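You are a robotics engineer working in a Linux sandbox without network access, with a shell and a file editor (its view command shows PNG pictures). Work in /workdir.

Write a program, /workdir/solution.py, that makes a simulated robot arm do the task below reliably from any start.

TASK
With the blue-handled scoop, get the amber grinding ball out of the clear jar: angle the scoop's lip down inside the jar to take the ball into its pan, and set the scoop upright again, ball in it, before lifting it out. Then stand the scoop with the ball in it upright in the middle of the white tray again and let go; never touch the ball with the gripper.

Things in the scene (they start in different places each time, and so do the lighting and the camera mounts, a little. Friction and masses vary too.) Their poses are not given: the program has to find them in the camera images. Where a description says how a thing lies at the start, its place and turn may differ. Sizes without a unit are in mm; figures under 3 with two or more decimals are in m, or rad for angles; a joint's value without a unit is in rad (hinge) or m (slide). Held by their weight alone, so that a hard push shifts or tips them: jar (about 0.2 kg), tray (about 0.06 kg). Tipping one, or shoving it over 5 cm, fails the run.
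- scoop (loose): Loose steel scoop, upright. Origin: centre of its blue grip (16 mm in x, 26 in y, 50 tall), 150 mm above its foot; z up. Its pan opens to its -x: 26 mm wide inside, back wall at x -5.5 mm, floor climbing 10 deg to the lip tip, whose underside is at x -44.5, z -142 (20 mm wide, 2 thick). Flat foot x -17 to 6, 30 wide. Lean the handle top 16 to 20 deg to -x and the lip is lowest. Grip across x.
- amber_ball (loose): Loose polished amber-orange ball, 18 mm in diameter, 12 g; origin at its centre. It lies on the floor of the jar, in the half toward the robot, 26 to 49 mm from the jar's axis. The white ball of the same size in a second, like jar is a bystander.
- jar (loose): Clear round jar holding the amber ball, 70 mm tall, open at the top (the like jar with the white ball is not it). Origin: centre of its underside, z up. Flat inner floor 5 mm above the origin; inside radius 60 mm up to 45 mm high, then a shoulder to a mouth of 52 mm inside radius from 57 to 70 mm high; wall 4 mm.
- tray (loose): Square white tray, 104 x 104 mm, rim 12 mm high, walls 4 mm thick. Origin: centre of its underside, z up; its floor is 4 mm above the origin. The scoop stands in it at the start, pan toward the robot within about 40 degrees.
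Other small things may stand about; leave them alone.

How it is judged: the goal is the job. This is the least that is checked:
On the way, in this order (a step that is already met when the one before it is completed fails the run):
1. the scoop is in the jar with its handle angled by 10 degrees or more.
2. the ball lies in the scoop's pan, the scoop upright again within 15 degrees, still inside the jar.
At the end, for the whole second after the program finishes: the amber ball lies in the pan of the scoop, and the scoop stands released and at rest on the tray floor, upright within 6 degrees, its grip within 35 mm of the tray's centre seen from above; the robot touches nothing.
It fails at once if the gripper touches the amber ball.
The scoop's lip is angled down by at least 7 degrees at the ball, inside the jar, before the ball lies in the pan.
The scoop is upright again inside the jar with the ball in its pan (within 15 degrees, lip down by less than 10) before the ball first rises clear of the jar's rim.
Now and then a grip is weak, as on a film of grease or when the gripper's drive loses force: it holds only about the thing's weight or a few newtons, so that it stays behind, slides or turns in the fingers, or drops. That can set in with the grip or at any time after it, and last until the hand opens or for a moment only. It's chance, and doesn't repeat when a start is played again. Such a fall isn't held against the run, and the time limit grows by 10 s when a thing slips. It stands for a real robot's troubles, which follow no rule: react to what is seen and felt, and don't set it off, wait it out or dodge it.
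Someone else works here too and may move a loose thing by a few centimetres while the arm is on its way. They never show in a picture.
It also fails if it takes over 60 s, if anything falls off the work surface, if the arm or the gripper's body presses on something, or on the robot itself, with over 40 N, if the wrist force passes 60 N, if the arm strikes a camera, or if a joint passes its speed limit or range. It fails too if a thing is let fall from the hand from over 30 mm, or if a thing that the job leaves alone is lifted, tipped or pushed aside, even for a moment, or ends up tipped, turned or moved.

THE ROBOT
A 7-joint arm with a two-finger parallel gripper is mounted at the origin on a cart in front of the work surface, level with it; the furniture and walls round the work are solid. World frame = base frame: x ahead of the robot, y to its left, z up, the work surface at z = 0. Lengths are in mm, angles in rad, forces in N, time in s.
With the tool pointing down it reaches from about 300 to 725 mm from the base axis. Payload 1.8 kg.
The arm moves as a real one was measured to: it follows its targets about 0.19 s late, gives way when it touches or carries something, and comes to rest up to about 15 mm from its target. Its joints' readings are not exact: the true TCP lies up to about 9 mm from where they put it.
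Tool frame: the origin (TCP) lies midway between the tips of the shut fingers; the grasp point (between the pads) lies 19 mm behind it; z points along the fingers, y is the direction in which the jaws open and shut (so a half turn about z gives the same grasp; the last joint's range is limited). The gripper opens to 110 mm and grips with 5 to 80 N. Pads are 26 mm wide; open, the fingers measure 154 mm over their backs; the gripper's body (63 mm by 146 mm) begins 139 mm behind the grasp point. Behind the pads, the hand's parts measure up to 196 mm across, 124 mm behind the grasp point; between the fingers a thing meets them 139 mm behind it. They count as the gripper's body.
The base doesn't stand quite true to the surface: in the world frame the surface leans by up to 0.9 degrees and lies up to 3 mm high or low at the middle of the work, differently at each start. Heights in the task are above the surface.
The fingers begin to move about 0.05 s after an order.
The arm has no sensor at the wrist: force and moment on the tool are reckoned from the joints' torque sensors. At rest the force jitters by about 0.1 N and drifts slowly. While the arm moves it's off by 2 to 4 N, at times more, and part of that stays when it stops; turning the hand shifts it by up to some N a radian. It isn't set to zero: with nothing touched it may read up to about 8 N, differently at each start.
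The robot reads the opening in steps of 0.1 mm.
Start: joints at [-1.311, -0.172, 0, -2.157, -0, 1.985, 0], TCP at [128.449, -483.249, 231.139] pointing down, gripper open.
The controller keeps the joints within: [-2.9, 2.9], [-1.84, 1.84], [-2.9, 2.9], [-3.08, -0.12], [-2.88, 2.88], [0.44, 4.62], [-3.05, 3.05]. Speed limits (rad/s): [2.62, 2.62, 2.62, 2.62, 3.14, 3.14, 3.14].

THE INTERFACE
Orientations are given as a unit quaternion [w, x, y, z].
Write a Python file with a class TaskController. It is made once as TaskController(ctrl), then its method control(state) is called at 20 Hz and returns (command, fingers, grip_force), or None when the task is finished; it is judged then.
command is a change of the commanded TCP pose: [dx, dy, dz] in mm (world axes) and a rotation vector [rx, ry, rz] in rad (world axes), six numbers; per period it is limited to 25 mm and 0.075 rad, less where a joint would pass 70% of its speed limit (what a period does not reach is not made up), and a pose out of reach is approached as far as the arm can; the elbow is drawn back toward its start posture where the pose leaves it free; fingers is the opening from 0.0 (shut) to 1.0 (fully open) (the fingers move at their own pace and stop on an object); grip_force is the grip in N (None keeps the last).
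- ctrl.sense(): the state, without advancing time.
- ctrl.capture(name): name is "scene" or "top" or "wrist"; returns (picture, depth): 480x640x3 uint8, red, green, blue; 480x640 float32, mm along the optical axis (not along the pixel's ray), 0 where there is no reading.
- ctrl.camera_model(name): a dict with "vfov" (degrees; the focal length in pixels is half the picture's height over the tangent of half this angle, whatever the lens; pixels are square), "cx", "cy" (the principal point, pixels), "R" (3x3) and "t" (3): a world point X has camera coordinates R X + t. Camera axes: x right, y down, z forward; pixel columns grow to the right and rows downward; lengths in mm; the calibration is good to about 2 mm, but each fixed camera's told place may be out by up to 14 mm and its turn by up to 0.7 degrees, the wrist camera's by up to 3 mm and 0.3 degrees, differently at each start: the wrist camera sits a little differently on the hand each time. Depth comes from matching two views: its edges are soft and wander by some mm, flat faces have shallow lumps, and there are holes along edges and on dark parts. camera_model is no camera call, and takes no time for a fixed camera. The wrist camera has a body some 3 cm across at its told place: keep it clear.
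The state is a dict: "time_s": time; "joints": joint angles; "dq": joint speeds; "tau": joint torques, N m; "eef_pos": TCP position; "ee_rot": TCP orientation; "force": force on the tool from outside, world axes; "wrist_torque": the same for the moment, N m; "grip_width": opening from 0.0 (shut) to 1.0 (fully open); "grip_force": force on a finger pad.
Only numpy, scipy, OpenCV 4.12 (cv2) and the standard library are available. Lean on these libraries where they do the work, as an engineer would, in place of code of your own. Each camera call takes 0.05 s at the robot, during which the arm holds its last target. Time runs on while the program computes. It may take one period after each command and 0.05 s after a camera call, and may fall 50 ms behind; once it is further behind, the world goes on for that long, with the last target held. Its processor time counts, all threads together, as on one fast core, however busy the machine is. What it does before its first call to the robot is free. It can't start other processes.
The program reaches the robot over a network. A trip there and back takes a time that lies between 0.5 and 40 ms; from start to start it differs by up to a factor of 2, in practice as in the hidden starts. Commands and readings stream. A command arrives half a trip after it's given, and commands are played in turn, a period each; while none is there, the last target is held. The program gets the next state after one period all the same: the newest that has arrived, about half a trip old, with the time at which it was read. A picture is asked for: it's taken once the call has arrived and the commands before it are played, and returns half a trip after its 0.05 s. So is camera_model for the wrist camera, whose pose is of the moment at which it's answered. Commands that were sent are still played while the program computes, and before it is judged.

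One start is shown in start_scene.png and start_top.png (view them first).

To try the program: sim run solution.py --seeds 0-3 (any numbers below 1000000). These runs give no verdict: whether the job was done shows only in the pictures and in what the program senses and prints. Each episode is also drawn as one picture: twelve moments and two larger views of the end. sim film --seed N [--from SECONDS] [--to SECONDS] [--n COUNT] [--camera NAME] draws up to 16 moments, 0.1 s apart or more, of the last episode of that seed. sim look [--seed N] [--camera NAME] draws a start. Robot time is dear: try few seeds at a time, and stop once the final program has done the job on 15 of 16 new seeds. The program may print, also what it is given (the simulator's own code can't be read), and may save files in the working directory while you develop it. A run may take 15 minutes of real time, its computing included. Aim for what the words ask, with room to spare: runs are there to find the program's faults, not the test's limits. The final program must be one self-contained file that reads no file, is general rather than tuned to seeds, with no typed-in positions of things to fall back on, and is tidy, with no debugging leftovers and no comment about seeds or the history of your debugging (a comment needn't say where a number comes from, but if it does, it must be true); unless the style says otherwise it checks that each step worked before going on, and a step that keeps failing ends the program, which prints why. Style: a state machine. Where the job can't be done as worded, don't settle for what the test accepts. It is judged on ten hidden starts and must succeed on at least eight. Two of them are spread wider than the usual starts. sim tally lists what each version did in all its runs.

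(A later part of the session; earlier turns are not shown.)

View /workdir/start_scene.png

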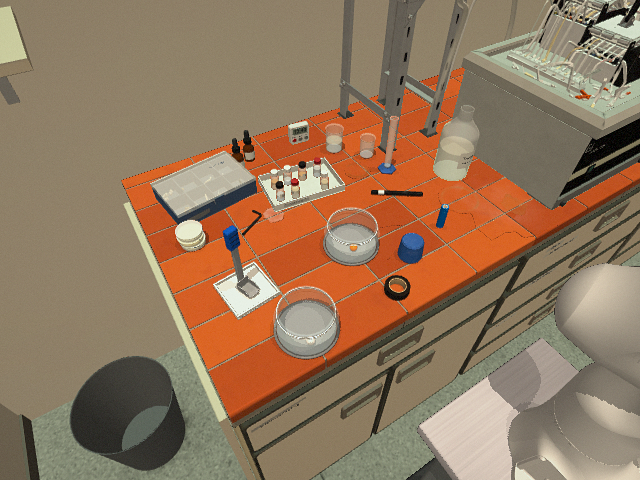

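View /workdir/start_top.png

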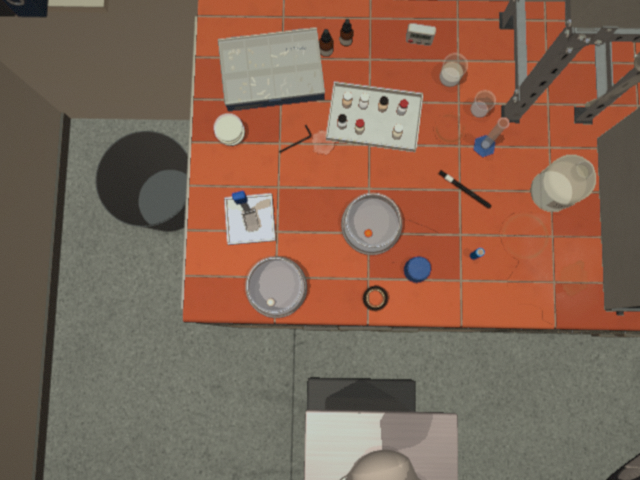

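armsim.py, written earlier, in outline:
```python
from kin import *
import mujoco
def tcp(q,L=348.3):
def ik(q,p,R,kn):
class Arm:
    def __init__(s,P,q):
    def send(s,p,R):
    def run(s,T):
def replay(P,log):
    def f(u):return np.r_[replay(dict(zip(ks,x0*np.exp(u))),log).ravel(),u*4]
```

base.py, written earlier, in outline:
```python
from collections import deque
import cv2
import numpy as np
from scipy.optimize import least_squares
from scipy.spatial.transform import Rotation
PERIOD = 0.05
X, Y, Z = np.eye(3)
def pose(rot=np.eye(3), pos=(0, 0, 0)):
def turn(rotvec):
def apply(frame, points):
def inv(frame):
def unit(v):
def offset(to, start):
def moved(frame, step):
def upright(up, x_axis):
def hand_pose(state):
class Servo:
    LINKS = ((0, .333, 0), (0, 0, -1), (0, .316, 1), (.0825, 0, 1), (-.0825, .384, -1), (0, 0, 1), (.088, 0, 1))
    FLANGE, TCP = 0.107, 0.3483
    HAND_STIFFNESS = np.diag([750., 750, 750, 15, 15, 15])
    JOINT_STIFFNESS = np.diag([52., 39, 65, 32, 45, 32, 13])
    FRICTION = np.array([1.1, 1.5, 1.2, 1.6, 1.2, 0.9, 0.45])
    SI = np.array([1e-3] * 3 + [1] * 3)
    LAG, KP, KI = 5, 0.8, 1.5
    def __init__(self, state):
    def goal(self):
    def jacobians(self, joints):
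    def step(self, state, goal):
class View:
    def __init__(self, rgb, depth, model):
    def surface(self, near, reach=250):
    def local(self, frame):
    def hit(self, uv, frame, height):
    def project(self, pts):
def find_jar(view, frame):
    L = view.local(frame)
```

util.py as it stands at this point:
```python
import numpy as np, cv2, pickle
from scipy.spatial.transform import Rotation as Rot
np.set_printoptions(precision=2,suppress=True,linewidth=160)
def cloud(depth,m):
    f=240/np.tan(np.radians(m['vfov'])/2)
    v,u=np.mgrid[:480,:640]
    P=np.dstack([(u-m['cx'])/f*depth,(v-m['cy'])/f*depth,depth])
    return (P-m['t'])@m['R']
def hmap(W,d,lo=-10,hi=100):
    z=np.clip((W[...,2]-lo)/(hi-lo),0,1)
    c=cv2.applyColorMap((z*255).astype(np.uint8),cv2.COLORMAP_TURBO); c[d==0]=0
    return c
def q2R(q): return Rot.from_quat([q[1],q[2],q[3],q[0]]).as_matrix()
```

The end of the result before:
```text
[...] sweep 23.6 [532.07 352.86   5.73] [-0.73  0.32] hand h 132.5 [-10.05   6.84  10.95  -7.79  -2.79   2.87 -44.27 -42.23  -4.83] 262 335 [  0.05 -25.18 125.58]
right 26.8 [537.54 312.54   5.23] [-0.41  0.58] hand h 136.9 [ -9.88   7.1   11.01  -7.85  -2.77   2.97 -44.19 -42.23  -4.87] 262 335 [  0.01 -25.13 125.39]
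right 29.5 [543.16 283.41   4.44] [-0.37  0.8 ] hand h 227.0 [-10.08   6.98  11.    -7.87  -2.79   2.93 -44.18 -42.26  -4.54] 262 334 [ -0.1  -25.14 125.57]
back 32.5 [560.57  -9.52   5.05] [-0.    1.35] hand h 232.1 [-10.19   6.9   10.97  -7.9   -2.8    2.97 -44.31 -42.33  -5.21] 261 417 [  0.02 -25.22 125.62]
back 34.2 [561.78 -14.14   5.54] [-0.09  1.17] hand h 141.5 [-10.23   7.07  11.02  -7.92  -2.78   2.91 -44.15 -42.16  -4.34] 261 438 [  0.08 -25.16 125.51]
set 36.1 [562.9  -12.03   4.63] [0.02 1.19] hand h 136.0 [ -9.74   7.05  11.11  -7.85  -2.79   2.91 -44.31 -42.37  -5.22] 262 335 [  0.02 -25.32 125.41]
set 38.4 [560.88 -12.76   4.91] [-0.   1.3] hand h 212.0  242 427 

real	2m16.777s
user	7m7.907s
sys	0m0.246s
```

```bash
cd /workdir; export OMP_NUM_THREADS=1 OPENBLAS_NUM_THREADS=1; cat > tune2.py <<'E'
from armsim import *
from base import pose,turn,offset,moved,inv,X,Y,Z,upright,unit
from multiprocessing import Pool
from collections import deque
P=pickle.load(open('d/P2.pkl','rb'))
KX=np.diag([420,420,420,13,13,13.]);KQ2=np.diag(KQ);F=np.array([.87,1.04,.81,.89,1.08,.76,.35])
SI=np.array([1e-3]*3+[1]*3)
def trial(c,seed,verbose=False):
    rng=np.random.default_rng(seed);PP=dict(P)
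    for i in range(7):PP[f'f{i}']*=rng.uniform(.75,1.3)
    PP['delay']=[.06,.08,.1,.11][seed%4]
    ctr=np.array([rng.uniform(420,640),rng.uniform(-50,300),0]);az=np.arctan2(ctr[1],ctr[0]);a=az+rng.uniform(-1.4,1.4);u=-np.array([np.cos(a),np.sin(a),0])
    sg=1 if a<az else -1
    R0=turn(Z*(a+sg*np.pi/2))@turn(X*np.pi);lip=R0.T@(44*u+[0,0,-120]);axis=np.cross(Z,u)
    way=[(ctr+15*u+[0,-100,100],0,0,0),(ctr+15*u+[0,0,100],0,1.2,1),(ctr+15*u+[0,0,45],0,1,0),(ctr+12*u+[0,0,12],.33,1.5,.4),(ctr+12*u+[0,0,5],.33,1,.3),(ctr+59*u+[0,0,5],.33,2.5,.3),(ctr+58*u+[0,0,18],0,2.5,.5),(ctr+25*u+[0,0,22],0,1,.3),(ctr+25*u+[0,0,100],0,1.2,1)]
    ref=[];seg=[]
    for k,(w0,w1) in enumerate(zip(way,way[1:])):
        n=int(w1[2]*20)
        for i in range(1,n+1+int(w1[3]*20)):
            s=min(i/n,1);s=s*s*(3-2*s);R=turn(axis*(w0[1]+s*(w1[1]-w0[1])))@R0
            ref.append(pose(R,w0[0]+s*(w1[0]-w0[0])-R@lip));seg.append(k if i<=n+8 else 10)
    q=Q0.copy();q[0]=az;q[6]=-sg*1.5
    for i in range(20):q=ik(q,ref[0][:3,3],R0,.1)
    arm=Arm(PP,q);M.dof_armature[4:]=P['arm2'];M.dof_damping[:4]=P['v0'];M.dof_damping[0]=P['v1']
    bias=rng.normal(0,.15,7)*[1,3,1,2,.5,.5,.1];arm.ext=lambda d:bias
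    ref=[ref[0]]*30+ref;seg=[-1]*30+seg
    I=np.zeros(6);E=[];V=[];L=c['lag'];g=lambda i:ref[max(i,0)];lim=np.array([6]*3+[.03]*3)
    for i in range(len(ref)):
        arm.run(i*.05);q=arm.d.qpos.copy();dq=arm.d.qvel+rng.normal(0,.002,7);pp,RR,J=tcp(q);H=pose(RR,pp)
        r=g(i-L);e=offset(r,H)
        E.append(((r[:3,3]+r[:3,:3]@lip)-(pp+RR@lip))@np.array([u,axis,Z]).T);V.append(np.linalg.norm(J[:3]@arm.d.qvel)*1e3)
        e=np.clip(e,-lim,lim)
        v=offset(g(i-1),g(i-3))/.1;vl=offset(g(i-L+1),g(i-L-1))/.1;ve=vl-J@dq/SI
        Jf=tcp(q,107)[2];K=Jf.T@KX@Jf+KQ2;Jp=np.linalg.pinv(J)
        want=Jp@((v+c['ke']*e+c['kv']*ve)*SI)
        ff=J@np.linalg.solve(K,c['ff']*F*np.tanh(want/c['v0']))/SI
        calm=1/(1+(np.linalg.norm(vl[:3])/40)**2+(np.linalg.norm(vl[3:])/.3)**2)
        I+=calm*c['ki']*.05*e
        T=moved(ref[i],I+c['kp']*e+ff+c['kd']*ve+c['tv']*v)
        arm.send(T[:3,3],T[:3,:3])
    E=np.array(E);seg=np.array(seg);V=np.array(V)
    if verbose:
        for i in range(0,len(E),4):print(seg[i],E[i],'%.1f'%V[i])
    rms=lambda k:np.sqrt((E[seg==k]**2).sum(1).mean())
    return [rms(3),rms(4),rms(5),rms(10),np.sqrt((V[seg==10]**2).mean())/4,.3*rms(2),.3*rms(0)]
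def ev(c):return np.mean([trial(c,s) for s in range(8)],0)
b=dict(lag=5,ke=1.5,kv=0.,ff=.9,v0=.012,ki=1.5,kp=.3,kd=0.,tv=0.)
sd=dict(ke=.7,kv=.2,ff=.12,v0=.004,ki=.5,kp=.2,kd=.03,tv=.02)
if __name__=='__main__':
    pool=Pool(4);rng=np.random.default_rng(0);ks=list(sd);mu=np.array([b[k] for k in ks]);s=np.array([sd[k] for k in ks])
    print(ev({**b,**dict(ke=3,kp=.8,ff=1)}),ev(b))
    for it in range(9):
        xs=mu+s*rng.normal(size=(24,len(ks)));xs[:,ks.index('v0')]=np.maximum(xs[:,ks.index('v0')],.004)
        r=np.array(pool.map(ev,[{**b,**dict(zip(ks,x))} for x in xs]));o=np.argsort(r.sum(1))[:6]
        s=.6*s+.4*np.sqrt(((xs[o]-mu)**2).mean(0));mu=xs[o].mean(0);print({k:round(float(x),3) for k,x in zip(ks,mu)},r[o].mean(0),flush=True)
    trial({**b,**dict(zip(ks,mu))},2,True)
E
time python3 tune2.py
```

```text
[2.46 1.96 1.59 1.77 2.5  0.86 0.6 ] [1.94 2.1  2.64 1.99 0.92 1.04 0.82]
{'ke': 2.022, 'kv': 0.084, 'ff': 0.949, 'v0': 0.009, 'ki': 1.532, 'kp': 0.366, 'kd': 0.003, 'tv': 0.013} [1.73 1.74 2.19 1.64 1.3  0.98 0.72]
{'ke': 1.615, 'kv': 0.206, 'ff': 0.991, 'v0': 0.007, 'ki': 1.514, 'kp': 0.388, 'kd': -0.007, 'tv': 0.008} [1.65 1.6  2.04 1.56 1.45 0.99 0.74]
{'ke': 1.837, 'kv': 0.304, 'ff': 1.021, 'v0': 0.009, 'ki': 1.47, 'kp': 0.527, 'kd': 0.005, 'tv': 0.004} [1.54 1.5  1.86 1.45 1.36 0.89 0.64]
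{'ke': 1.821, 'kv': 0.389, 'ff': 1.052, 'v0': 0.009, 'ki': 1.958, 'kp': 0.52, 'kd': 0.014, 'tv': 0.004} [1.43 1.41 1.7  1.37 1.45 0.86 0.62]
{'ke': 1.598, 'kv': 0.424, 'ff': 1.074, 'v0': 0.009, 'ki': 2.016, 'kp': 0.522, 'kd': 0.011, 'tv': 0.002} [1.45 1.41 1.68 1.41 1.41 0.87 0.61]
{'ke': 1.775, 'kv': 0.472, 'ff': 1.06, 'v0': 0.01, 'ki': 2.157, 'kp': 0.586, 'kd': 0.007, 'tv': 0.002} [1.46 1.4  1.67 1.41 1.41 0.85 0.6 ]
{'ke': 1.771, 'kv': 0.472, 'ff': 1.078, 'v0': 0.011, 'ki': 2.215, 'kp': 0.584, 'kd': -0.009, 'tv': 0.002} [1.47 1.42 1.69 1.41 1.29 0.89 0.62]
{'ke': 1.87, 'kv': 0.558, 'ff': 1.092, 'v0': 0.009, 'ki': 2.457, 'kp': 0.613, 'kd': -0.002, 'tv': 0.002} [1.45 1.29 1.53 1.35 1.65 0.86 0.59]
{'ke': 1.769, 'kv': 0.669, 'ff': 1.096, 'v0': 0.009, 'ki': 2.752, 'kp': 0.629, 'kd': 0.003, 'tv': -0.0} [1.44 1.22 1.46 1.34 1.71 0.85 0.57]
-1 [-0. -0.  0.] 0.0
-1 [0.   0.01 0.  ] 0.1
-1 [0.01 0.02 0.01] 0.0
-1 [0.01 0.04 0.01] 0.1
-1 [0.03 0.06 0.01] 0.0
-1 [0.04 0.09 0.01] 0.1
-1 [0.05 0.1  0.01] 0.5
-1 [-0.01  0.03  0.02] 0.6
0 [-0.03 -0.01 -0.01] 2.2
0 [0.08 0.1  0.05] 41.2
0 [-1.48 -0.03  0.49] 72.9
0 [-1.78 -0.73  0.04] 129.8
0 [-1.42  0.98  0.15] 124.4
0 [-0.57  0.23 -0.57] 95.9
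0 [ 0.04  0.9  -0.01] 44.9
0 [0.05 1.63 0.1 ] 7.9
10 [-0.45  0.5   0.08] 0.0
10 [-0.47  0.45  0.08] 1.3
10 [-0.52  0.32  0.07] 1.2
1 [-0.3   0.73  0.05] 0.9
1 [ 0.28  0.36 -0.8 ] 19.3
1 [ 2.2  -0.19 -2.54] 67.4
1 [ 1.69 -0.1  -1.34] 94.2
1 [-0.08 -1.31  0.64] 78.7
2 [-0.31 -0.35  1.78] 35.2
2 [-0.57 -0.84  2.1 ] 6.3
2 [ 2.14 -2.44 -0.77] 19.5
2 [ 3.31 -3.15 -1.23] 41.3
2 [ 2.22 -1.43  0.21] 55.0
2 [ 1.37  0.42 -0.08] 46.3
2 [ 0.75  0.45 -0.83] 44.8
2 [-0.69  0.54 -0.2 ] 34.0
2 [-2.    1.96  0.73] 5.2
3 [ 0.17 -0.38 -0.95] 21.0
3 [ 0.65 -0.62 -1.16] 1.0
3 [ 0.23  0.91 -0.33] 18.3
3 [-1.5  -0.09  0.83] 24.2
3 [0.43 0.63 0.05] 14.1
3 [-0.74 -1.55 -0.03] 8.9
3 [ 0.37  0.7  -0.25] 0.4
4 [-0.47 -1.   -0.23] 0.5
4 [ 0.45  0.03 -0.31] 3.5
4 [-0.41 -1.16  0.45] 12.9
4 [-0.34 -0.06  0.76] 23.5
4 [-0.95 -2.17  0.06] 21.0
4 [-0.14 -1.29 -0.05] 29.1
4 [-0.85 -0.72  0.37] 29.2
4 [-0.64 -1.06  0.25] 26.4
4 [-0.27 -0.5   0.03] 26.7
4 [-0.27 -0.28 -0.  ] 25.2
4 [-0.32 -0.24  0.  ] 21.0
4 [-0.26 -0.07 -0.08] 14.9
4 [-0.04  0.08 -0.28] 6.6
4 [ 0.7   0.01 -0.52] 0.1
5 [ 0.7   0.03 -0.52] 0.2
5 [ 0.23  0.16 -0.19] 5.3
5 [-1.27  0.35  0.19] 18.2
5 [ 0.62  1.51 -0.44] 18.3
5 [ 0.54  1.03 -0.71] 15.7
5 [-0.5   0.69 -0.64] 26.3
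5 [ 0.05  1.31 -0.57] 28.4
5 [-0.03  0.85 -0.28] 23.6
5 [-0.6  -0.02 -0.04] 23.5
5 [-0.81 -0.81  0.01] 22.7
5 [-0.84 -1.77  0.14] 19.3
5 [-0.07 -1.28  0.42] 20.4
5 [ 0.86 -0.42  0.64] 12.6
5 [2.01 0.9  0.7 ] 6.8
10 [0.89 0.21 0.2 ] 4.0
6 [1.71 1.97 0.2 ] 9.2
6 [-0.75 -0.53  0.12] 7.6
6 [-0.83  2.24 -0.58] 45.2
6 [-1.16  1.15 -1.22] 51.9
6 [ 0.3   1.88 -0.47] 49.0
6 [1.45 0.51 0.73] 28.7
7 [ 1.22 -0.01  0.64] 15.5
7 [ 0.98 -0.44  0.24] 8.4
7 [-1.51  1.04  1.92] 45.0
7 [-1.22  0.7   2.51] 91.9
7 [-0.1   1.12  0.92] 107.1
7 [-1.04 -0.05 -0.42] 91.0
7 [ 0.17  1.98 -0.99] 58.8
7 [ 0.23 -0.58 -2.2 ] 16.9
10 [-0.55  1.76 -0.82] 22.2
10 [-1.83 -0.07 -0.08] 17.1
10 [-1.76  0.08 -0.08] 17.3

real	6m40.200s
user	24m34.213s
sys	0m0.250s
```

```bash
cd /workdir; export OMP_NUM_THREADS=1 OPENBLAS_NUM_THREADS=1; cat > look2.py <<'E'
from util import *
from base import *
log,pics=pickle.load(open('d/p2.pkl','rb'))
def plot(P,C,i,j,o,s=6,sz=(600,1200)):
    I=np.zeros((sz[1],sz[0],3),np.uint8)+60
    for g in range(-200,200,10):
        cv2.line(I,(int((g-o[0])*s),0),(int((g-o[0])*s),2000),(90,90,90) if g else (0,200,0));cv2.line(I,(0,int(sz[1]-(g-o[1])*s)),(2000,int(sz[1]-(g-o[1])*s)),(90,90,90) if g%50 else (0,200,0))
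    for p,cc in zip(P,C):cv2.circle(I,(int((p[i]-o[0])*s),int(sz[1]-(p[j]-o[1])*s)),1,[int(x) for x in cc[::-1]],-1)
    return I
PP=[];CC=[]
for i in (4,5,6,13,14):
    n,a,m,st,tag=pics[i];v=View(*a,m);H=hand_pose(st)
    S=H@pose(np.array([[0,1,0],[1,0,0],[0,0,-1.]]),[0,-2.5,-18.5]);L=v.local(S)
    k=v.valid&(L[...,0]>-55)&(L[...,0]<15)&(abs(L[...,1])<30)&(L[...,2]>-160)&(L[...,2]<35)
    PP.append(L[k]);CC.append(v.rgb[k])
P=np.vstack(PP);C=np.vstack(CC);lo=P[:,2]<-110
hc=cv2.applyColorMap(np.clip((P[:,2]+155)*8,0,255).astype(np.uint8)[:,None],cv2.COLORMAP_TURBO)[:,0,::-1]
cv2.imwrite('m.png',np.hstack([plot(P,C,0,2,(-70,-165)),plot(P,C,1,2,(-50,-165)),plot(P[lo],hc[lo],0,1,(-55,-60),10,(700,1200))]))
E
python3 look2.py
```

View /workdir/m.png

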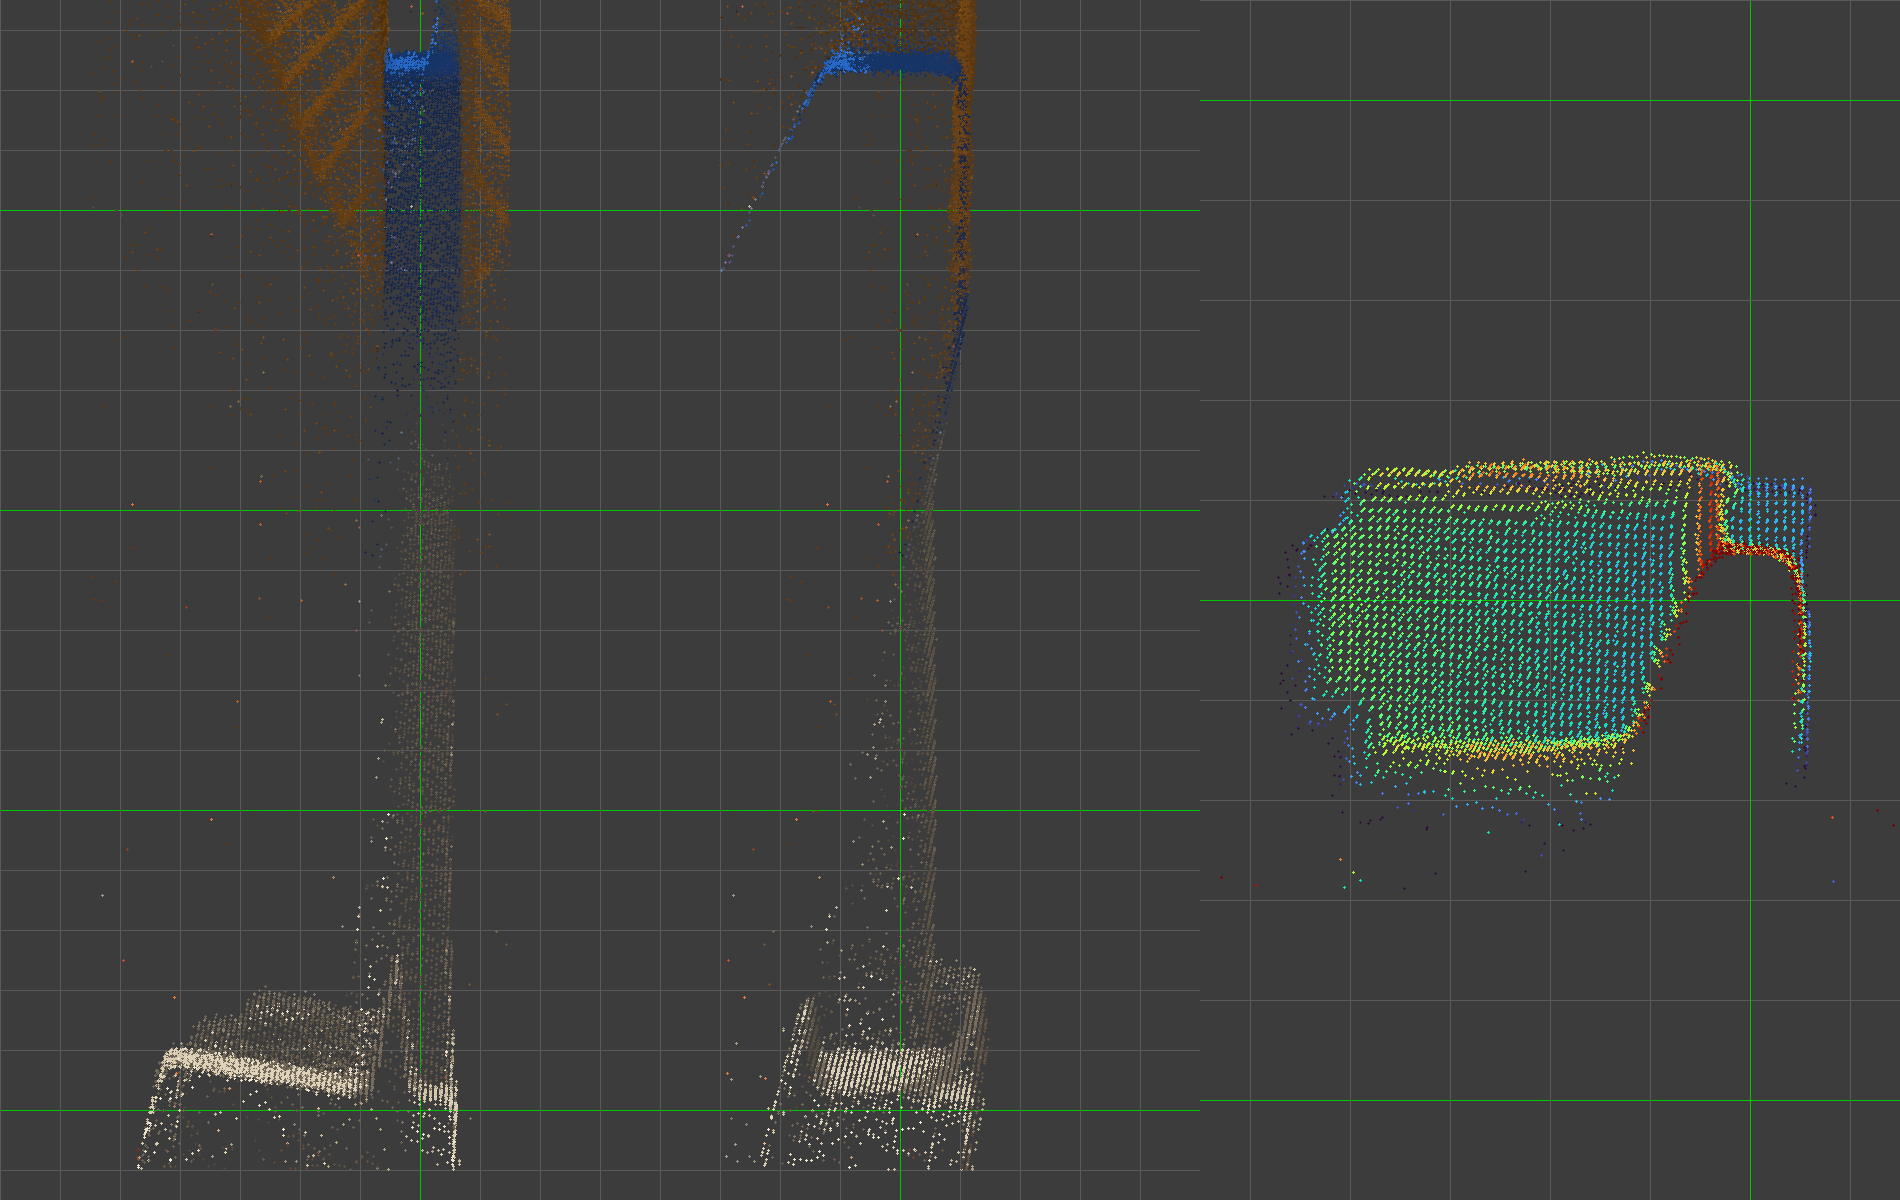

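```bash
cd /workdir; export OMP_NUM_THREADS=1 OPENBLAS_NUM_THREADS=1; cat > p_a.py <<'E'
"""Scoop the amber ball out of its jar and stand the scoop, ball in it, in its tray.

The top camera finds things roughly. The wrist camera measures them before each
step, measures how the scoop sits in the hand, and checks what the step did.
Poses are 4x4 matrices; lengths are in mm, angles in rad, forces in N.
"""
from collections import deque
from enum import Enum, auto
from itertools import product

import cv2
import numpy as np
from scipy import ndimage
from scipy.optimize import least_squares
from scipy.spatial.transform import Rotation

PERIOD = 0.05
X, Y, Z = np.eye(3)
FULL_OPENING = 110.0

# The things, each in its own frame.
FOOT_Z = -150.0
LIP_TIP = np.array([-44.5, 0.0, -142.0])
PAN_SLOPE = np.radians(10)
BALL_RADIUS = 9.0
JAR_FLOOR, JAR_RADIUS, JAR_HEIGHT, JAR_RIM_RADIUS = 5.0, 60.0, 70.0, 54.0
TRAY_FLOOR, TRAY_HALF = 4.0, 52.0


# ---------------------------------------------------------------- geometry

def pose(rot=np.eye(3), pos=(0, 0, 0)):
    out = np.eye(4)
    out[:3, :3], out[:3, 3] = rot, pos
    return out


def turn(rotvec):
    return Rotation.from_rotvec(rotvec).as_matrix()


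def apply(frame, points):
    """Points carried by a pose, or by each of a stack of poses."""
    points = np.asarray(points, float)
    shift = frame[..., :3, 3] if frame.ndim == 2 else frame[:, None, :3, 3]
    return points @ np.swapaxes(frame[..., :3, :3], -1, -2) + shift


inv = np.linalg.inv
norm = np.linalg.norm


def unit(vector):
    return vector / norm(vector)


def offset(to, start):
    """Shift and rotation vector, in world axes, that lead from one pose to another."""
    rotation = Rotation.from_matrix(to[:3, :3] @ start[:3, :3].T)
    return np.r_[to[:3, 3] - start[:3, 3], rotation.as_rotvec()]


def moved(frame, step):
    return pose(turn(step[3:]) @ frame[:3, :3], frame[:3, 3] + step[:3])


def raised(frame, height):
    return pose(pos=Z * height) @ frame


def axes(z_axis, x_hint):
    """The rotation with the given z axis whose x axis lies nearest the hint."""
    y_axis = unit(np.cross(z_axis, x_hint))
    return np.column_stack([np.cross(y_axis, z_axis), y_axis, z_axis])


def bearing(vector):
    return np.arctan2(vector[1], vector[0])


def wrap(angle):
    return (angle + np.pi) % (2 * np.pi) - np.pi


def angle_between(a, b):
    return np.arccos(np.clip(unit(a) @ unit(b), -1, 1))


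def hand_pose(state):
    return pose(Rotation.from_quat(state["ee_rot"], scalar_first=True).as_matrix(), state["eef_pos"])


# ---------------------------------------------------------------- arm

class Servo:
    """Makes the arm follow a stream of goal poses in spite of the friction in its joints."""

    # Modified Denavit-Hartenberg rows: a (m), d (m), twist (quarter turns).
    LINKS = ((0, .333, 0), (0, 0, -1), (0, .316, 1), (.0825, 0, 1),
             (-.0825, .384, -1), (0, 0, 1), (.088, 0, 1))
    FLANGE, TCP = 0.107, 0.3483
    # Stiffness and friction, fitted to recorded moves; only their ratio is used.
    FLANGE_STIFFNESS = np.diag([420., 420, 420, 13, 13, 13])
    JOINT_STIFFNESS = np.diag([40., 30, 50, 25, 35, 25, 10])
    FRICTION = np.array([0.87, 1.04, 0.81, 0.89, 1.08, 0.76, 0.35])
    TO_SI = np.array([1e-3] * 3 + [1] * 3)
    MAX_ERROR = np.array([6] * 3 + [0.03] * 3)
    MAX_INTEGRAL = np.array([15] * 3 + [0.05] * 3)
    LAG = 5  # periods by which the arm trails its goal
    KP, KI = 0.5, 1.8

    def __init__(self, state):
        self.command = hand_pose(state)
        self.goals = deque([self.command] * (self.LAG + 2), maxlen=self.LAG + 2)
        self.integral = np.zeros(6)
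        self.error = np.zeros(6)
        self.speed = np.zeros(6)

    def jacobians(self, joints):
        """The Jacobians of the TCP and of the flange, in SI units."""
        frame, frames = np.eye(4), []
        for (a, d, twist), angle in zip(self.LINKS, joints):
            frame = frame @ pose(turn(X * twist * np.pi / 2), X * a) @ pose(turn(Z * angle), Z * d)
            frames.append(frame)
        spins, origins = np.array(frames)[:, :3, 2], np.array(frames)[:, :3, 3]
        return [np.vstack([np.cross(spins, apply(frame, Z * reach) - origins).T, spins.T])
                for reach in (self.TCP, self.FLANGE)]

    def step(self, state, goal, yielding=False):
        """The command for this period. When yielding, no push builds up against a floor."""
        self.goals.append(goal)
        tcp, flange = self.jacobians(state["joints"])
        self.speed = tcp @ state["dq"] / self.TO_SI
        self.error = offset(self.goals[1], hand_pose(state))
        error = np.clip(self.error, -self.MAX_ERROR, self.MAX_ERROR)
        speed_due = offset(self.goals[2], self.goals[0]) / (2 * PERIOD)
        speed_next = offset(self.goals[-2], self.goals[-4]) / (2 * PERIOD)

        wanted = speed_next + 1.7 * error + 0.4 * (speed_due - self.speed)
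        torque = self.FRICTION * np.tanh(np.linalg.pinv(tcp) @ (wanted * self.TO_SI) / 0.011)
        stiffness = flange.T @ self.FLANGE_STIFFNESS @ flange + self.JOINT_STIFFNESS
        against_friction = tcp @ np.linalg.solve(stiffness, torque) / self.TO_SI

        haste = (norm(speed_due[:3]) / 40) ** 2 + (norm(speed_due[3:]) / 0.3) ** 2
        growth = self.KI * PERIOD * error / (1 + haste)
        if yielding and growth[2] < 0:
            growth[2] = 0
        self.integral = np.clip(self.integral + growth, -self.MAX_INTEGRAL, self.MAX_INTEGRAL)

        step = offset(moved(goal, self.KP * error + self.integral + against_friction), self.command)
        step /= max(1, norm(step[:3]) / 24.5, norm(step[3:]) / 0.074)
        self.command = moved(self.command, step)
        return step


# ---------------------------------------------------------------- vision

class View:
    """One picture, with its points in the world and its colour masks."""

    FINGER_DEPTH = 250  # the fingers are nearer to the wrist camera than this

    def __init__(self, rgb, depth, model, camera):
        self.depth, self.camera = depth, camera
        self.focal = depth.shape[0] / 2 / np.tan(np.radians(model["vfov"]) / 2)
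        self.centre = np.array([model["cx"], model["cy"]])
        rows, cols = np.indices(depth.shape, np.float32)
        self.in_camera = cv2.merge([(cols - np.float32(model["cx"])) * depth / np.float32(self.focal),
                                    (rows - np.float32(model["cy"])) * depth / np.float32(self.focal),
                                    depth])
        self.valid = depth > 0
        hsv = cv2.cvtColor(rgb, cv2.COLOR_RGB2HSV)
        self.blue = cv2.inRange(hsv, (100, 100, 20), (130, 255, 255)) > 0
        self.orange = cv2.inRange(hsv, (2, 130, 30), (26, 255, 255)) > 0
        fingers = self.orange & self.valid & (depth < self.FINGER_DEPTH)
        self.fingers = cv2.dilate(fingers.astype(np.uint8), np.ones((9, 9), np.uint8)) > 0

    def points(self, frame, where):
        """The points of the chosen pixels that have a depth, in the given frame."""
        return apply(inv(frame) @ self.camera, self.in_camera[where & self.valid])

    def around(self, point, radius):
        """Mask of the pixels that could show something within a radius of a point."""
        local = apply(inv(self.camera), point)
        mask = np.zeros(self.depth.shape, np.uint8)
        col, row = self.project(local)
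        cv2.circle(mask, (int(col), int(row)), int(1.2 * radius * self.focal / max(local[2], radius)), 1, -1)
        return mask > 0

    def project(self, in_camera):
        return in_camera[..., :2] / np.maximum(in_camera[..., 2:], 1) * self.focal + self.centre

    def on_plane(self, pixels, frame, height):
        """Where the pixels' rays meet the plane z = height of a frame, in that frame."""
        camera = inv(frame) @ self.camera
        rays = np.c_[(pixels - self.centre) / self.focal, np.ones(len(pixels))] @ camera[:3, :3].T
        return camera[:3, 3] + rays * (height - camera[2, 3]) / rays[:, 2:]

    def surface(self, near, radius=250):
        """A frame lying in the work surface at the given place, or None."""
        points = apply(self.camera, self.in_camera[::5, ::5][(self.valid & self.orange)[::5, ::5]])
        points = points[(norm(points[:, :2] - near[:2], axis=1) < radius) & (abs(points[:, 2]) < 45)]
        if len(points) < 100:
            return None
        terms = np.c_[points[:, :2] - near[:2], np.ones(len(points))]
        plane = np.array([0, 0, np.median(points[:, 2])])
        for band in (12, 6, 4, 3, 2.5):
            close = abs(terms @ plane - points[:, 2]) < band
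            plane = np.linalg.lstsq(terms[close], points[close, 2], rcond=None)[0]
        return pose(axes(unit(np.r_[-plane[:2], 1]), X), np.r_[near[:2], plane[2]])


class Grid:
    """A square raster on the work surface, for matching outlines."""

    CELL = 2.0

    def __init__(self, radius):
        self.half = int(radius / self.CELL)
        self.x, self.y = (np.indices((2 * self.half + 1,) * 2) - self.half) * self.CELL

    def occupied(self, points):
        edges = (np.arange(-self.half, self.half + 2) - 0.5) * self.CELL
        counts = np.histogram2d(points[:, 0], points[:, 1], [edges, edges])[0]
        return cv2.morphologyEx((counts > 0).astype(np.float32), cv2.MORPH_CLOSE, np.ones((2, 2), np.uint8))

    @staticmethod
    def cover(occupied, shape):
        """The share of the shape that is occupied, for each place of its centre."""
        return cv2.filter2D(occupied, -1, (shape / shape.sum()).astype(np.float32), borderType=cv2.BORDER_CONSTANT)

    def place(self, index):
        return np.array([self.x.flat[index], self.y.flat[index], 0])


def find_jars(view, surface, radius):
    """Poses of the jars within a radius of the surface frame's origin, the nearest first."""
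    grid, stencil = Grid(radius + 70), Grid(66)
    points = view.points(surface, view.around(surface[:3, 3] + Z * 50, radius + 80))
    walls = points[(points[:, 2] > 38) & (points[:, 2] < JAR_HEIGHT + 6)]
    occupied, reach = grid.occupied(walls), np.hypot(stencil.x, stencil.y)
    score = grid.cover(occupied, abs(reach - 55.5) < 3) - 2 * grid.cover(occupied, reach < 42)
    jars = []
    while score.max() > 0.35:
        centre = grid.place(score.argmax())
        score[np.hypot(grid.x - centre[0], grid.y - centre[1]) < 100] = 0
        rim = walls[abs(norm(walls[:, :2] - centre[:2], axis=1) - JAR_RIM_RADIUS) < 9]
        rim = rim[rim[:, 2] > np.percentile(rim[:, 2], 95) - 5, :2]
        fit = least_squares(lambda c: norm(rim - c, axis=1) - JAR_RIM_RADIUS, centre[:2], loss="soft_l1")
        jars.append(np.r_[fit.x, 0])
    return [surface @ pose(pos=centre) for centre in sorted(jars, key=norm)]


def amber_blob(view, frame, height, allowed):
    """Centre of a ball-sized amber blob, taken to lie at a height in a frame, or None.

    `allowed` tells for points of that plane whether the ball may show there.
    """
    pixels = np.argwhere(view.orange & ~view.fingers & view.around(frame[:3, 3], 90))[:, ::-1]
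    pixels = pixels[allowed(view.on_plane(pixels, frame, height))]
    mask = np.zeros(view.depth.shape, np.uint8)
    mask[pixels[:, 1], pixels[:, 0]] = 1
    mask = cv2.morphologyEx(mask, cv2.MORPH_OPEN, np.ones((3, 3), np.uint8))
    count, _, stats, centroids = cv2.connectedComponentsWithStats(mask)
    if count < 2:
        return None
    best = 1 + stats[1:, cv2.CC_STAT_AREA].argmax()
    centre = view.on_plane(centroids[best:best + 1], frame, height)[0]
    depth = apply(inv(view.camera) @ frame, centre)[2]
    share = stats[best, cv2.CC_STAT_AREA] / (np.pi * (BALL_RADIUS * view.focal / depth) ** 2)
    return centre if 0.35 < share < 1.8 else None


def ball_in_jar(view, jar):
    """The amber ball's place in the jar's frame, or None. The jar's grey floor is its background."""
    height = JAR_FLOOR + BALL_RADIUS
    eye = apply(inv(jar), view.camera[:3, 3])

    def over_floor(points):
        on_floor = eye + (points - eye) * (eye[2] - JAR_FLOOR) / (eye[2] - height)
        return norm(on_floor[:, :2], axis=1) < JAR_RADIUS

    return amber_blob(view, jar, height, over_floor)


def ball_in_pan(view, scoop):
    """Whether the amber ball lies in the pan, behind the lip. The steel pan is its background."""
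    pan = scoop @ pose(turn(Y * PAN_SLOPE), LIP_TIP)
    centre = amber_blob(view, pan, 2 + BALL_RADIUS,
                        lambda p: (abs(p[:, 1]) < 13) & (p[:, 0] > 8) & (p[:, 0] < 42))
    return centre is not None and centre[0] > 18


def find_tray(view, surface, radius):
    """Pose of the tray within a radius of the surface frame's origin, or None."""
    grid, stencil = Grid(radius + 75), Grid(76)
    points = view.points(surface, view.around(surface[:3, 3], radius + 80) & ~view.orange)
    floor = grid.occupied(points[abs(points[:, 2] - TRAY_FLOOR) < 3])
    rim = grid.occupied(points[abs(points[:, 2] - 11.5) < 3.5])
    best, tray = 0.8, None
    for angle in np.radians(np.arange(0, 90, 5)):
        c, s = np.cos(angle), np.sin(angle)
        reach = np.maximum(abs(c * stencil.x + s * stencil.y), abs(c * stencil.y - s * stencil.x))
        score = grid.cover(floor, reach < TRAY_HALF - 6) + grid.cover(rim, abs(reach - TRAY_HALF + 2) < 2)
        if score.max() > best:
            best, tray = score.max(), surface @ pose(pos=grid.place(score.argmax()))
    return tray


class ScoopModel:
    """The scoop as a distance field made of boxes, to be fitted to depth points."""

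    PAN = pose(turn(Y * PAN_SLOPE), LIP_TIP)
    # Frame, low corner, high corner. What the task doesn't give was read from depth pictures.
    BOXES = ((np.eye(4), (-4, -6, -148), (4, 6, -25)),         # shank
             (np.eye(4), (-17, -15, -150), (6, 15, -147)),     # foot
             (np.eye(4), (-5.5, -15, -148), (-3.5, 15, -125)),  # back wall
             (PAN, (0, -10, 0), (6, 10, 2)),                   # lip
             (PAN, (6, -15, 0), (41, 15, 2)),                  # floor
             (PAN, (6, 13, 0), (16, 15, 8)), (PAN, (6, -15, 0), (16, -13, 8)),
             (PAN, (16, 13, 0), (41, 15, 14)), (PAN, (16, -15, 0), (41, -13, 14)))
    GRIP_HALF, GRIP_ROUNDING = np.array([8, 13, 25]), 3
    CORNER, SIZE = np.array([-70, -40, -175]), (104, 81, 226)
    GOOD = 0.55  # the score above which a pose is believed

    def __init__(self):
        cells = np.indices(self.SIZE).reshape(3, -1).T + self.CORNER
        field = self.box(cells, self.GRIP_HALF - self.GRIP_ROUNDING) - self.GRIP_ROUNDING
        for frame, low, high in self.BOXES:
            local = apply(inv(frame), cells) - np.add(low, high) / 2
            field = np.minimum(field, self.box(local, np.subtract(high, low) / 2))
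        self.field = field.reshape(self.SIZE).astype(np.float32)
        grip = list(product((-4, 4), (-9, 9), (-20, -7, 7, 21)))
        shank = [(0, 0, z) for z in range(-135, -30, 8)]
        pan = apply(self.PAN, list(product((4, 12, 20, 28, 35), (-8, 0, 8), (1,)))
                    + list(product((20, 28, 36), (-14, 14), (9,))))
        self.probes = np.vstack([grip, shank, pan])
        self.on_grip = np.arange(len(self.probes)) < len(grip)

    @staticmethod
    def box(points, half):
        outside = abs(points) - half
        return norm(np.maximum(outside, 0), axis=1) + np.minimum(outside.max(axis=1), 0)

    def distance(self, points, order=1):
        return ndimage.map_coordinates(self.field, np.moveaxis(points - self.CORNER, -1, 0), order=order, cval=30)

    def score(self, view, poses, tolerance=4):
        """For each pose, how far the picture shows the scoop's shape and colours there (0 to 1)."""
        in_camera = inv(view.camera) @ poses
        probes = apply(in_camera, self.probes)
        cols, rows = np.moveaxis(np.rint(view.project(probes)).astype(int), -1, 0)
        rows, cols = rows.clip(0, view.depth.shape[0] - 1), cols.clip(0, view.depth.shape[1] - 1)
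        seen = (view.in_camera[rows, cols] - in_camera[:, None, :3, 3]) @ in_camera[:, :3, :3]
        fits = np.exp(-(self.distance(seen, order=0) / tolerance) ** 2)
        fits *= (view.blue[rows, cols] == self.on_grip) & ~view.orange[rows, cols]
        hidden = ~view.valid[rows, cols] | (view.depth[rows, cols] < probes[..., 2] - 4)
        return np.maximum(fits, 0.3 * hidden).mean(axis=1)

    def refine(self, view, guess, freedom):
        """Fit the pose to the depth points; `freedom` lists which of its six coordinates may change."""
        nearby = view.around(apply(guess, Z * -65), 110) & ~view.orange
        for gate in (8, 3.5):
            points = view.points(guess, nearby)
            points = points[self.distance(points, order=0) < gate]
            steel = points[:, 2] < -self.GRIP_HALF[2]
            points = np.vstack([part[::1 + len(part) // 350] for part in (points[steel], points[~steel])])
            if len(points) < 50:
                break

            def change(values):
                step = np.zeros(6)
                step[freedom] = values
                return pose(turn(step[3:] / 100), step[:3])

            fit = least_squares(lambda v: np.r_[self.distance(apply(inv(change(v)), points)), 0.1 * v],
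                                np.zeros(len(freedom)), loss="cauchy", f_scale=gate / 4, max_nfev=12, xtol=1e-3)
            guess = guess @ change(fit.x)
        return guess

    def best(self, view, guesses, freedom, tries=1):
        """The best of the guesses, refined, or None if none of them is the scoop."""
        guesses = np.asarray(guesses)
        leaders = guesses[np.argsort(-self.score(view, guesses, tolerance=7))[:tries]]
        fits = np.array([self.refine(view, guess, freedom) for guess in leaders])
        scores = self.score(view, fits)
        return fits[scores.argmax()] if scores.max() > self.GOOD else None

    @staticmethod
    def blue_things(view, surface):
        """The points, in the surface's frame, of each blue thing that could be the grip."""
        count, labels, stats, _ = cv2.connectedComponentsWithStats(view.blue.astype(np.uint8))
        things = [view.points(surface, labels == label) for label in range(1, count)
                  if stats[label, cv2.CC_STAT_AREA] > 25]
        return [points for points in things if len(points) > 15
                and np.median(norm(points - np.median(points, axis=0), axis=1)) < 30]

    def standing_grips(self, view, surface):
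        """The centres, in the surface's frame, of blue things as high as a standing scoop's grip."""
        grips = []
        for points in self.blue_things(view, surface):
            top = np.percentile(points[:, 2], 85)
            if 150 < top < 200:
                grips.append(np.r_[points[points[:, 2] > top - 4, :2].mean(axis=0), top - self.GRIP_HALF[2]])
        return grips

    def find_standing(self, view, surface):
        guesses = [surface @ pose(turn(Z * yaw), grip) for grip in self.standing_grips(view, surface)
                   for yaw in np.radians(np.arange(0, 360, 6))]
        return self.best(view, guesses, [0, 1, 2, 5]) if guesses else None

    def find_held(self, view, expected):
        """The pose of the scoop between the pads, where it can only slide and swing, or None."""
        in_pads = [1, 2, 3]
        scoop = self.best(view, [expected], in_pads)
        if scoop is None or self.score(view, scoop[None])[0] < 0.75:
            swings = [pose(turn(X * angle)) for angle in np.radians(np.arange(-60, 61, 2.5))]
            slides = [pose(pos=(0, y, z)) for y in range(-15, 16, 5) for z in range(-45, 21, 5)]
            guesses = (expected @ np.array(slides))[:, None] @ np.array(swings)
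            scoop = self.best(view, guesses.reshape(-1, 4, 4), in_pads)
        if scoop is None:
            return None
        grip = view.points(scoop, view.blue & view.around(scoop[:3, 3], 35))
        grip = grip[(abs(grip) < self.GRIP_HALF + 4).all(axis=1)]
        return scoop @ pose(pos=X * np.percentile(grip[:, 0], [5, 95]).mean()) if len(grip) > 100 else None
E
cat > tv.py <<'E'
import time,pickle,numpy as np
np.set_printoptions(precision=2,suppress=True,linewidth=170)
t=time.time();from p_a import *;sm=ScoopModel();print(time.time()-t)
mk=lambda a,m:View(*a,m,inv(pose(m['R'],m['t'])))
for f in ('d/p0_0.pkl','d/p0_1.pkl'):
    t=time.time();v=mk(*pickle.load(open(f,'rb'))['top']);F=v.surface(np.array([500,100,0]),400)
    print([apply(F,g) for g in sm.standing_grips(v,F)],[(j[:3,3],ball_in_jar(v,j)) for j in find_jars(v,F,400)],time.time()-t)
for f in ('d/p1.pkl','d/p2.pkl'):
  log,pics=pickle.load(open(f,'rb'))
  for n,a,m,st,tag in pics:
    if n!='wrist':continue
    t=time.time();v=mk(a,m);H=hand_pose(st);F=v.surface(H[:3,3]);o=[]
    if H[1,3]>150:
        o+=[(j[:3,3],ball_in_jar(v,j)) for j in find_jars(v,F,120)]
    else:
        T=find_tray(v,F,70);o+=['tray',None if T is None else T[:3,3]]
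    if st['grip_width']<.2:
        G=pose(np.array([[0,1,0],[1,0,0],[0,0,-1.]]),[0,0,-22]);S=sm.find_held(v,H@G)
        if S is not None:o+=['held',offset(inv(H)@S,G)*[1,1,1,57,57,57],sm.score(v,S[None]),ball_in_pan(v,S)]
    elif H[1,3]<150:
        S=sm.find_standing(v,F)
        if S is not None:o+=['stand',S[:3,3],np.degrees(bearing(S[:3,0])),sm.score(v,S[None])]
    print(tag,*o,'%.3f'%(time.time()-t))
E
python3 tv.py
```

```text
3.9039998054504395
[array([544.11,   6.03, 139.76])] [(array([584.18, 249.61,  -8.44]), array([-18.21,  -2.29,  14.  ])), (array([422.95, 300.67,  -5.5 ]), None)] 0.11177468299865723
[array([553.88, 166.46, 160.49])] [(array([440.31, 294.33,   8.76]), array([-17.55,   3.04,  14.  ])), (array([619.21, 343.29,   8.85]), None), (array([780.54, 274.35,   7.86]), None)] 0.1093745231628418
go tray [547.56 -20.45   5.53] stand [561.53 -22.21 159.74] -13.534905763780843 [0.88] 0.160
go tray [548.01 -16.76   5.4 ] stand [560.76 -19.12 159.67] -16.771800678233603 [0.89] 0.164
steps tray [548.53 -16.82   5.5 ] stand [560.91 -18.78 159.9 ] -12.627417130637529 [0.89] 0.157
jar (array([604.89, 225.02,   6.2 ]), array([-19.79,  -4.52,  14.  ])) (array([443.32, 274.84,   4.  ]), None) 0.045
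jar (array([603.06, 228.58,   5.88]), array([-19.83,  -4.93,  14.  ])) (array([441.34, 277.1 ,   3.93]), None) 0.058
tilt (array([438.59, 282.3 ,   5.22]), None) (array([600.23, 233.62,   6.64]), array([-18.46,  -4.46,  14.  ])) 0.058
go tray [547.25 -12.37   5.1 ] stand [561.09 -16.29 159.37] -17.61332509672407 [0.88] 0.171
grasp tray [547.02 -15.01   4.54] stand [559.39 -18.31 158.78] -18.34633144428126 [0.89] 0.144
grasp tray [546.95 -12.4    4.87] held [-1.93 -2.42 -0.23  0.    0.8   0.  ] [0.84] False 0.157
lift tray [547.41 -16.07   4.78] held [-2.14 -2.42  3.82  0.    0.52 -0.  ] [0.82] False 0.156
jar (array([603.98, 227.04,   5.67]), array([-20.02,  -4.26,  14.  ])) (array([442.32, 276.35,   3.5 ]), None) held [-2.14 -2.45  3.73 -0.    0.29  0.  ] [0.82] False 0.087
enter (array([596.24, 228.9 ,   6.98]), array([-20.52,  -2.64,  14.  ])) held [-2.2  -2.51  3.85 -0.    0.32 -0.  ] [0.83] False 0.086
enter (array([615.73, 224.07,   7.51]), array([-20.9 ,  -3.62,  14.  ])) held [-2.34 -2.46  3.71 -0.    0.3  -0.  ] [0.84] False 0.085
hold (array([615.56, 225.1 ,   7.1 ]), array([-20.92,  -3.69,  14.  ])) held [-2.19 -2.47  3.63 -0.    0.26 -0.  ] [0.84] False 0.085
sweep (array([615.45, 225.3 ,   7.43]), array([-20.58,  -3.98,  14.  ])) held [-2.35 -2.48  3.59 -0.    0.58 -0.  ] [0.83] False 0.093
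sweep (array([615.33, 225.51,   7.57]), array([-20.55,  -3.98,  14.  ])) held [-2.23 -2.48  3.67  0.    0.52  0.  ] [0.84] False 0.091
right (array([614.15, 222.68,   6.73]), array([-21.05,  -3.5 ,  14.  ])) held [-2.1  -2.43  3.8  -0.    0.44  0.  ] [0.85] False 0.090
right (array([614.2 , 219.69,   5.85]), array([-20.92,  -2.94,  14.  ])) held [-2.14 -2.46  3.9   0.    0.34  0.  ] [0.83] False 0.089
back tray [548.57 -15.52   5.22] held [-2.1  -2.45  3.62 -0.    0.49  0.  ] [0.83] False 0.134
back tray [547.78 -10.14   5.49] held [-2.13 -2.47  3.8   0.    0.47 -0.  ] [0.83] False 0.121
set tray [546.9  -12.03   4.68] held [-2.15 -2.45  3.66  0.    0.27  0.  ] [0.84] False 0.108
set tray [546.88 -14.76   5.  ] stand [562.13 -15.8  159.32] -6.945063081148093 [0.88] 0.105
```

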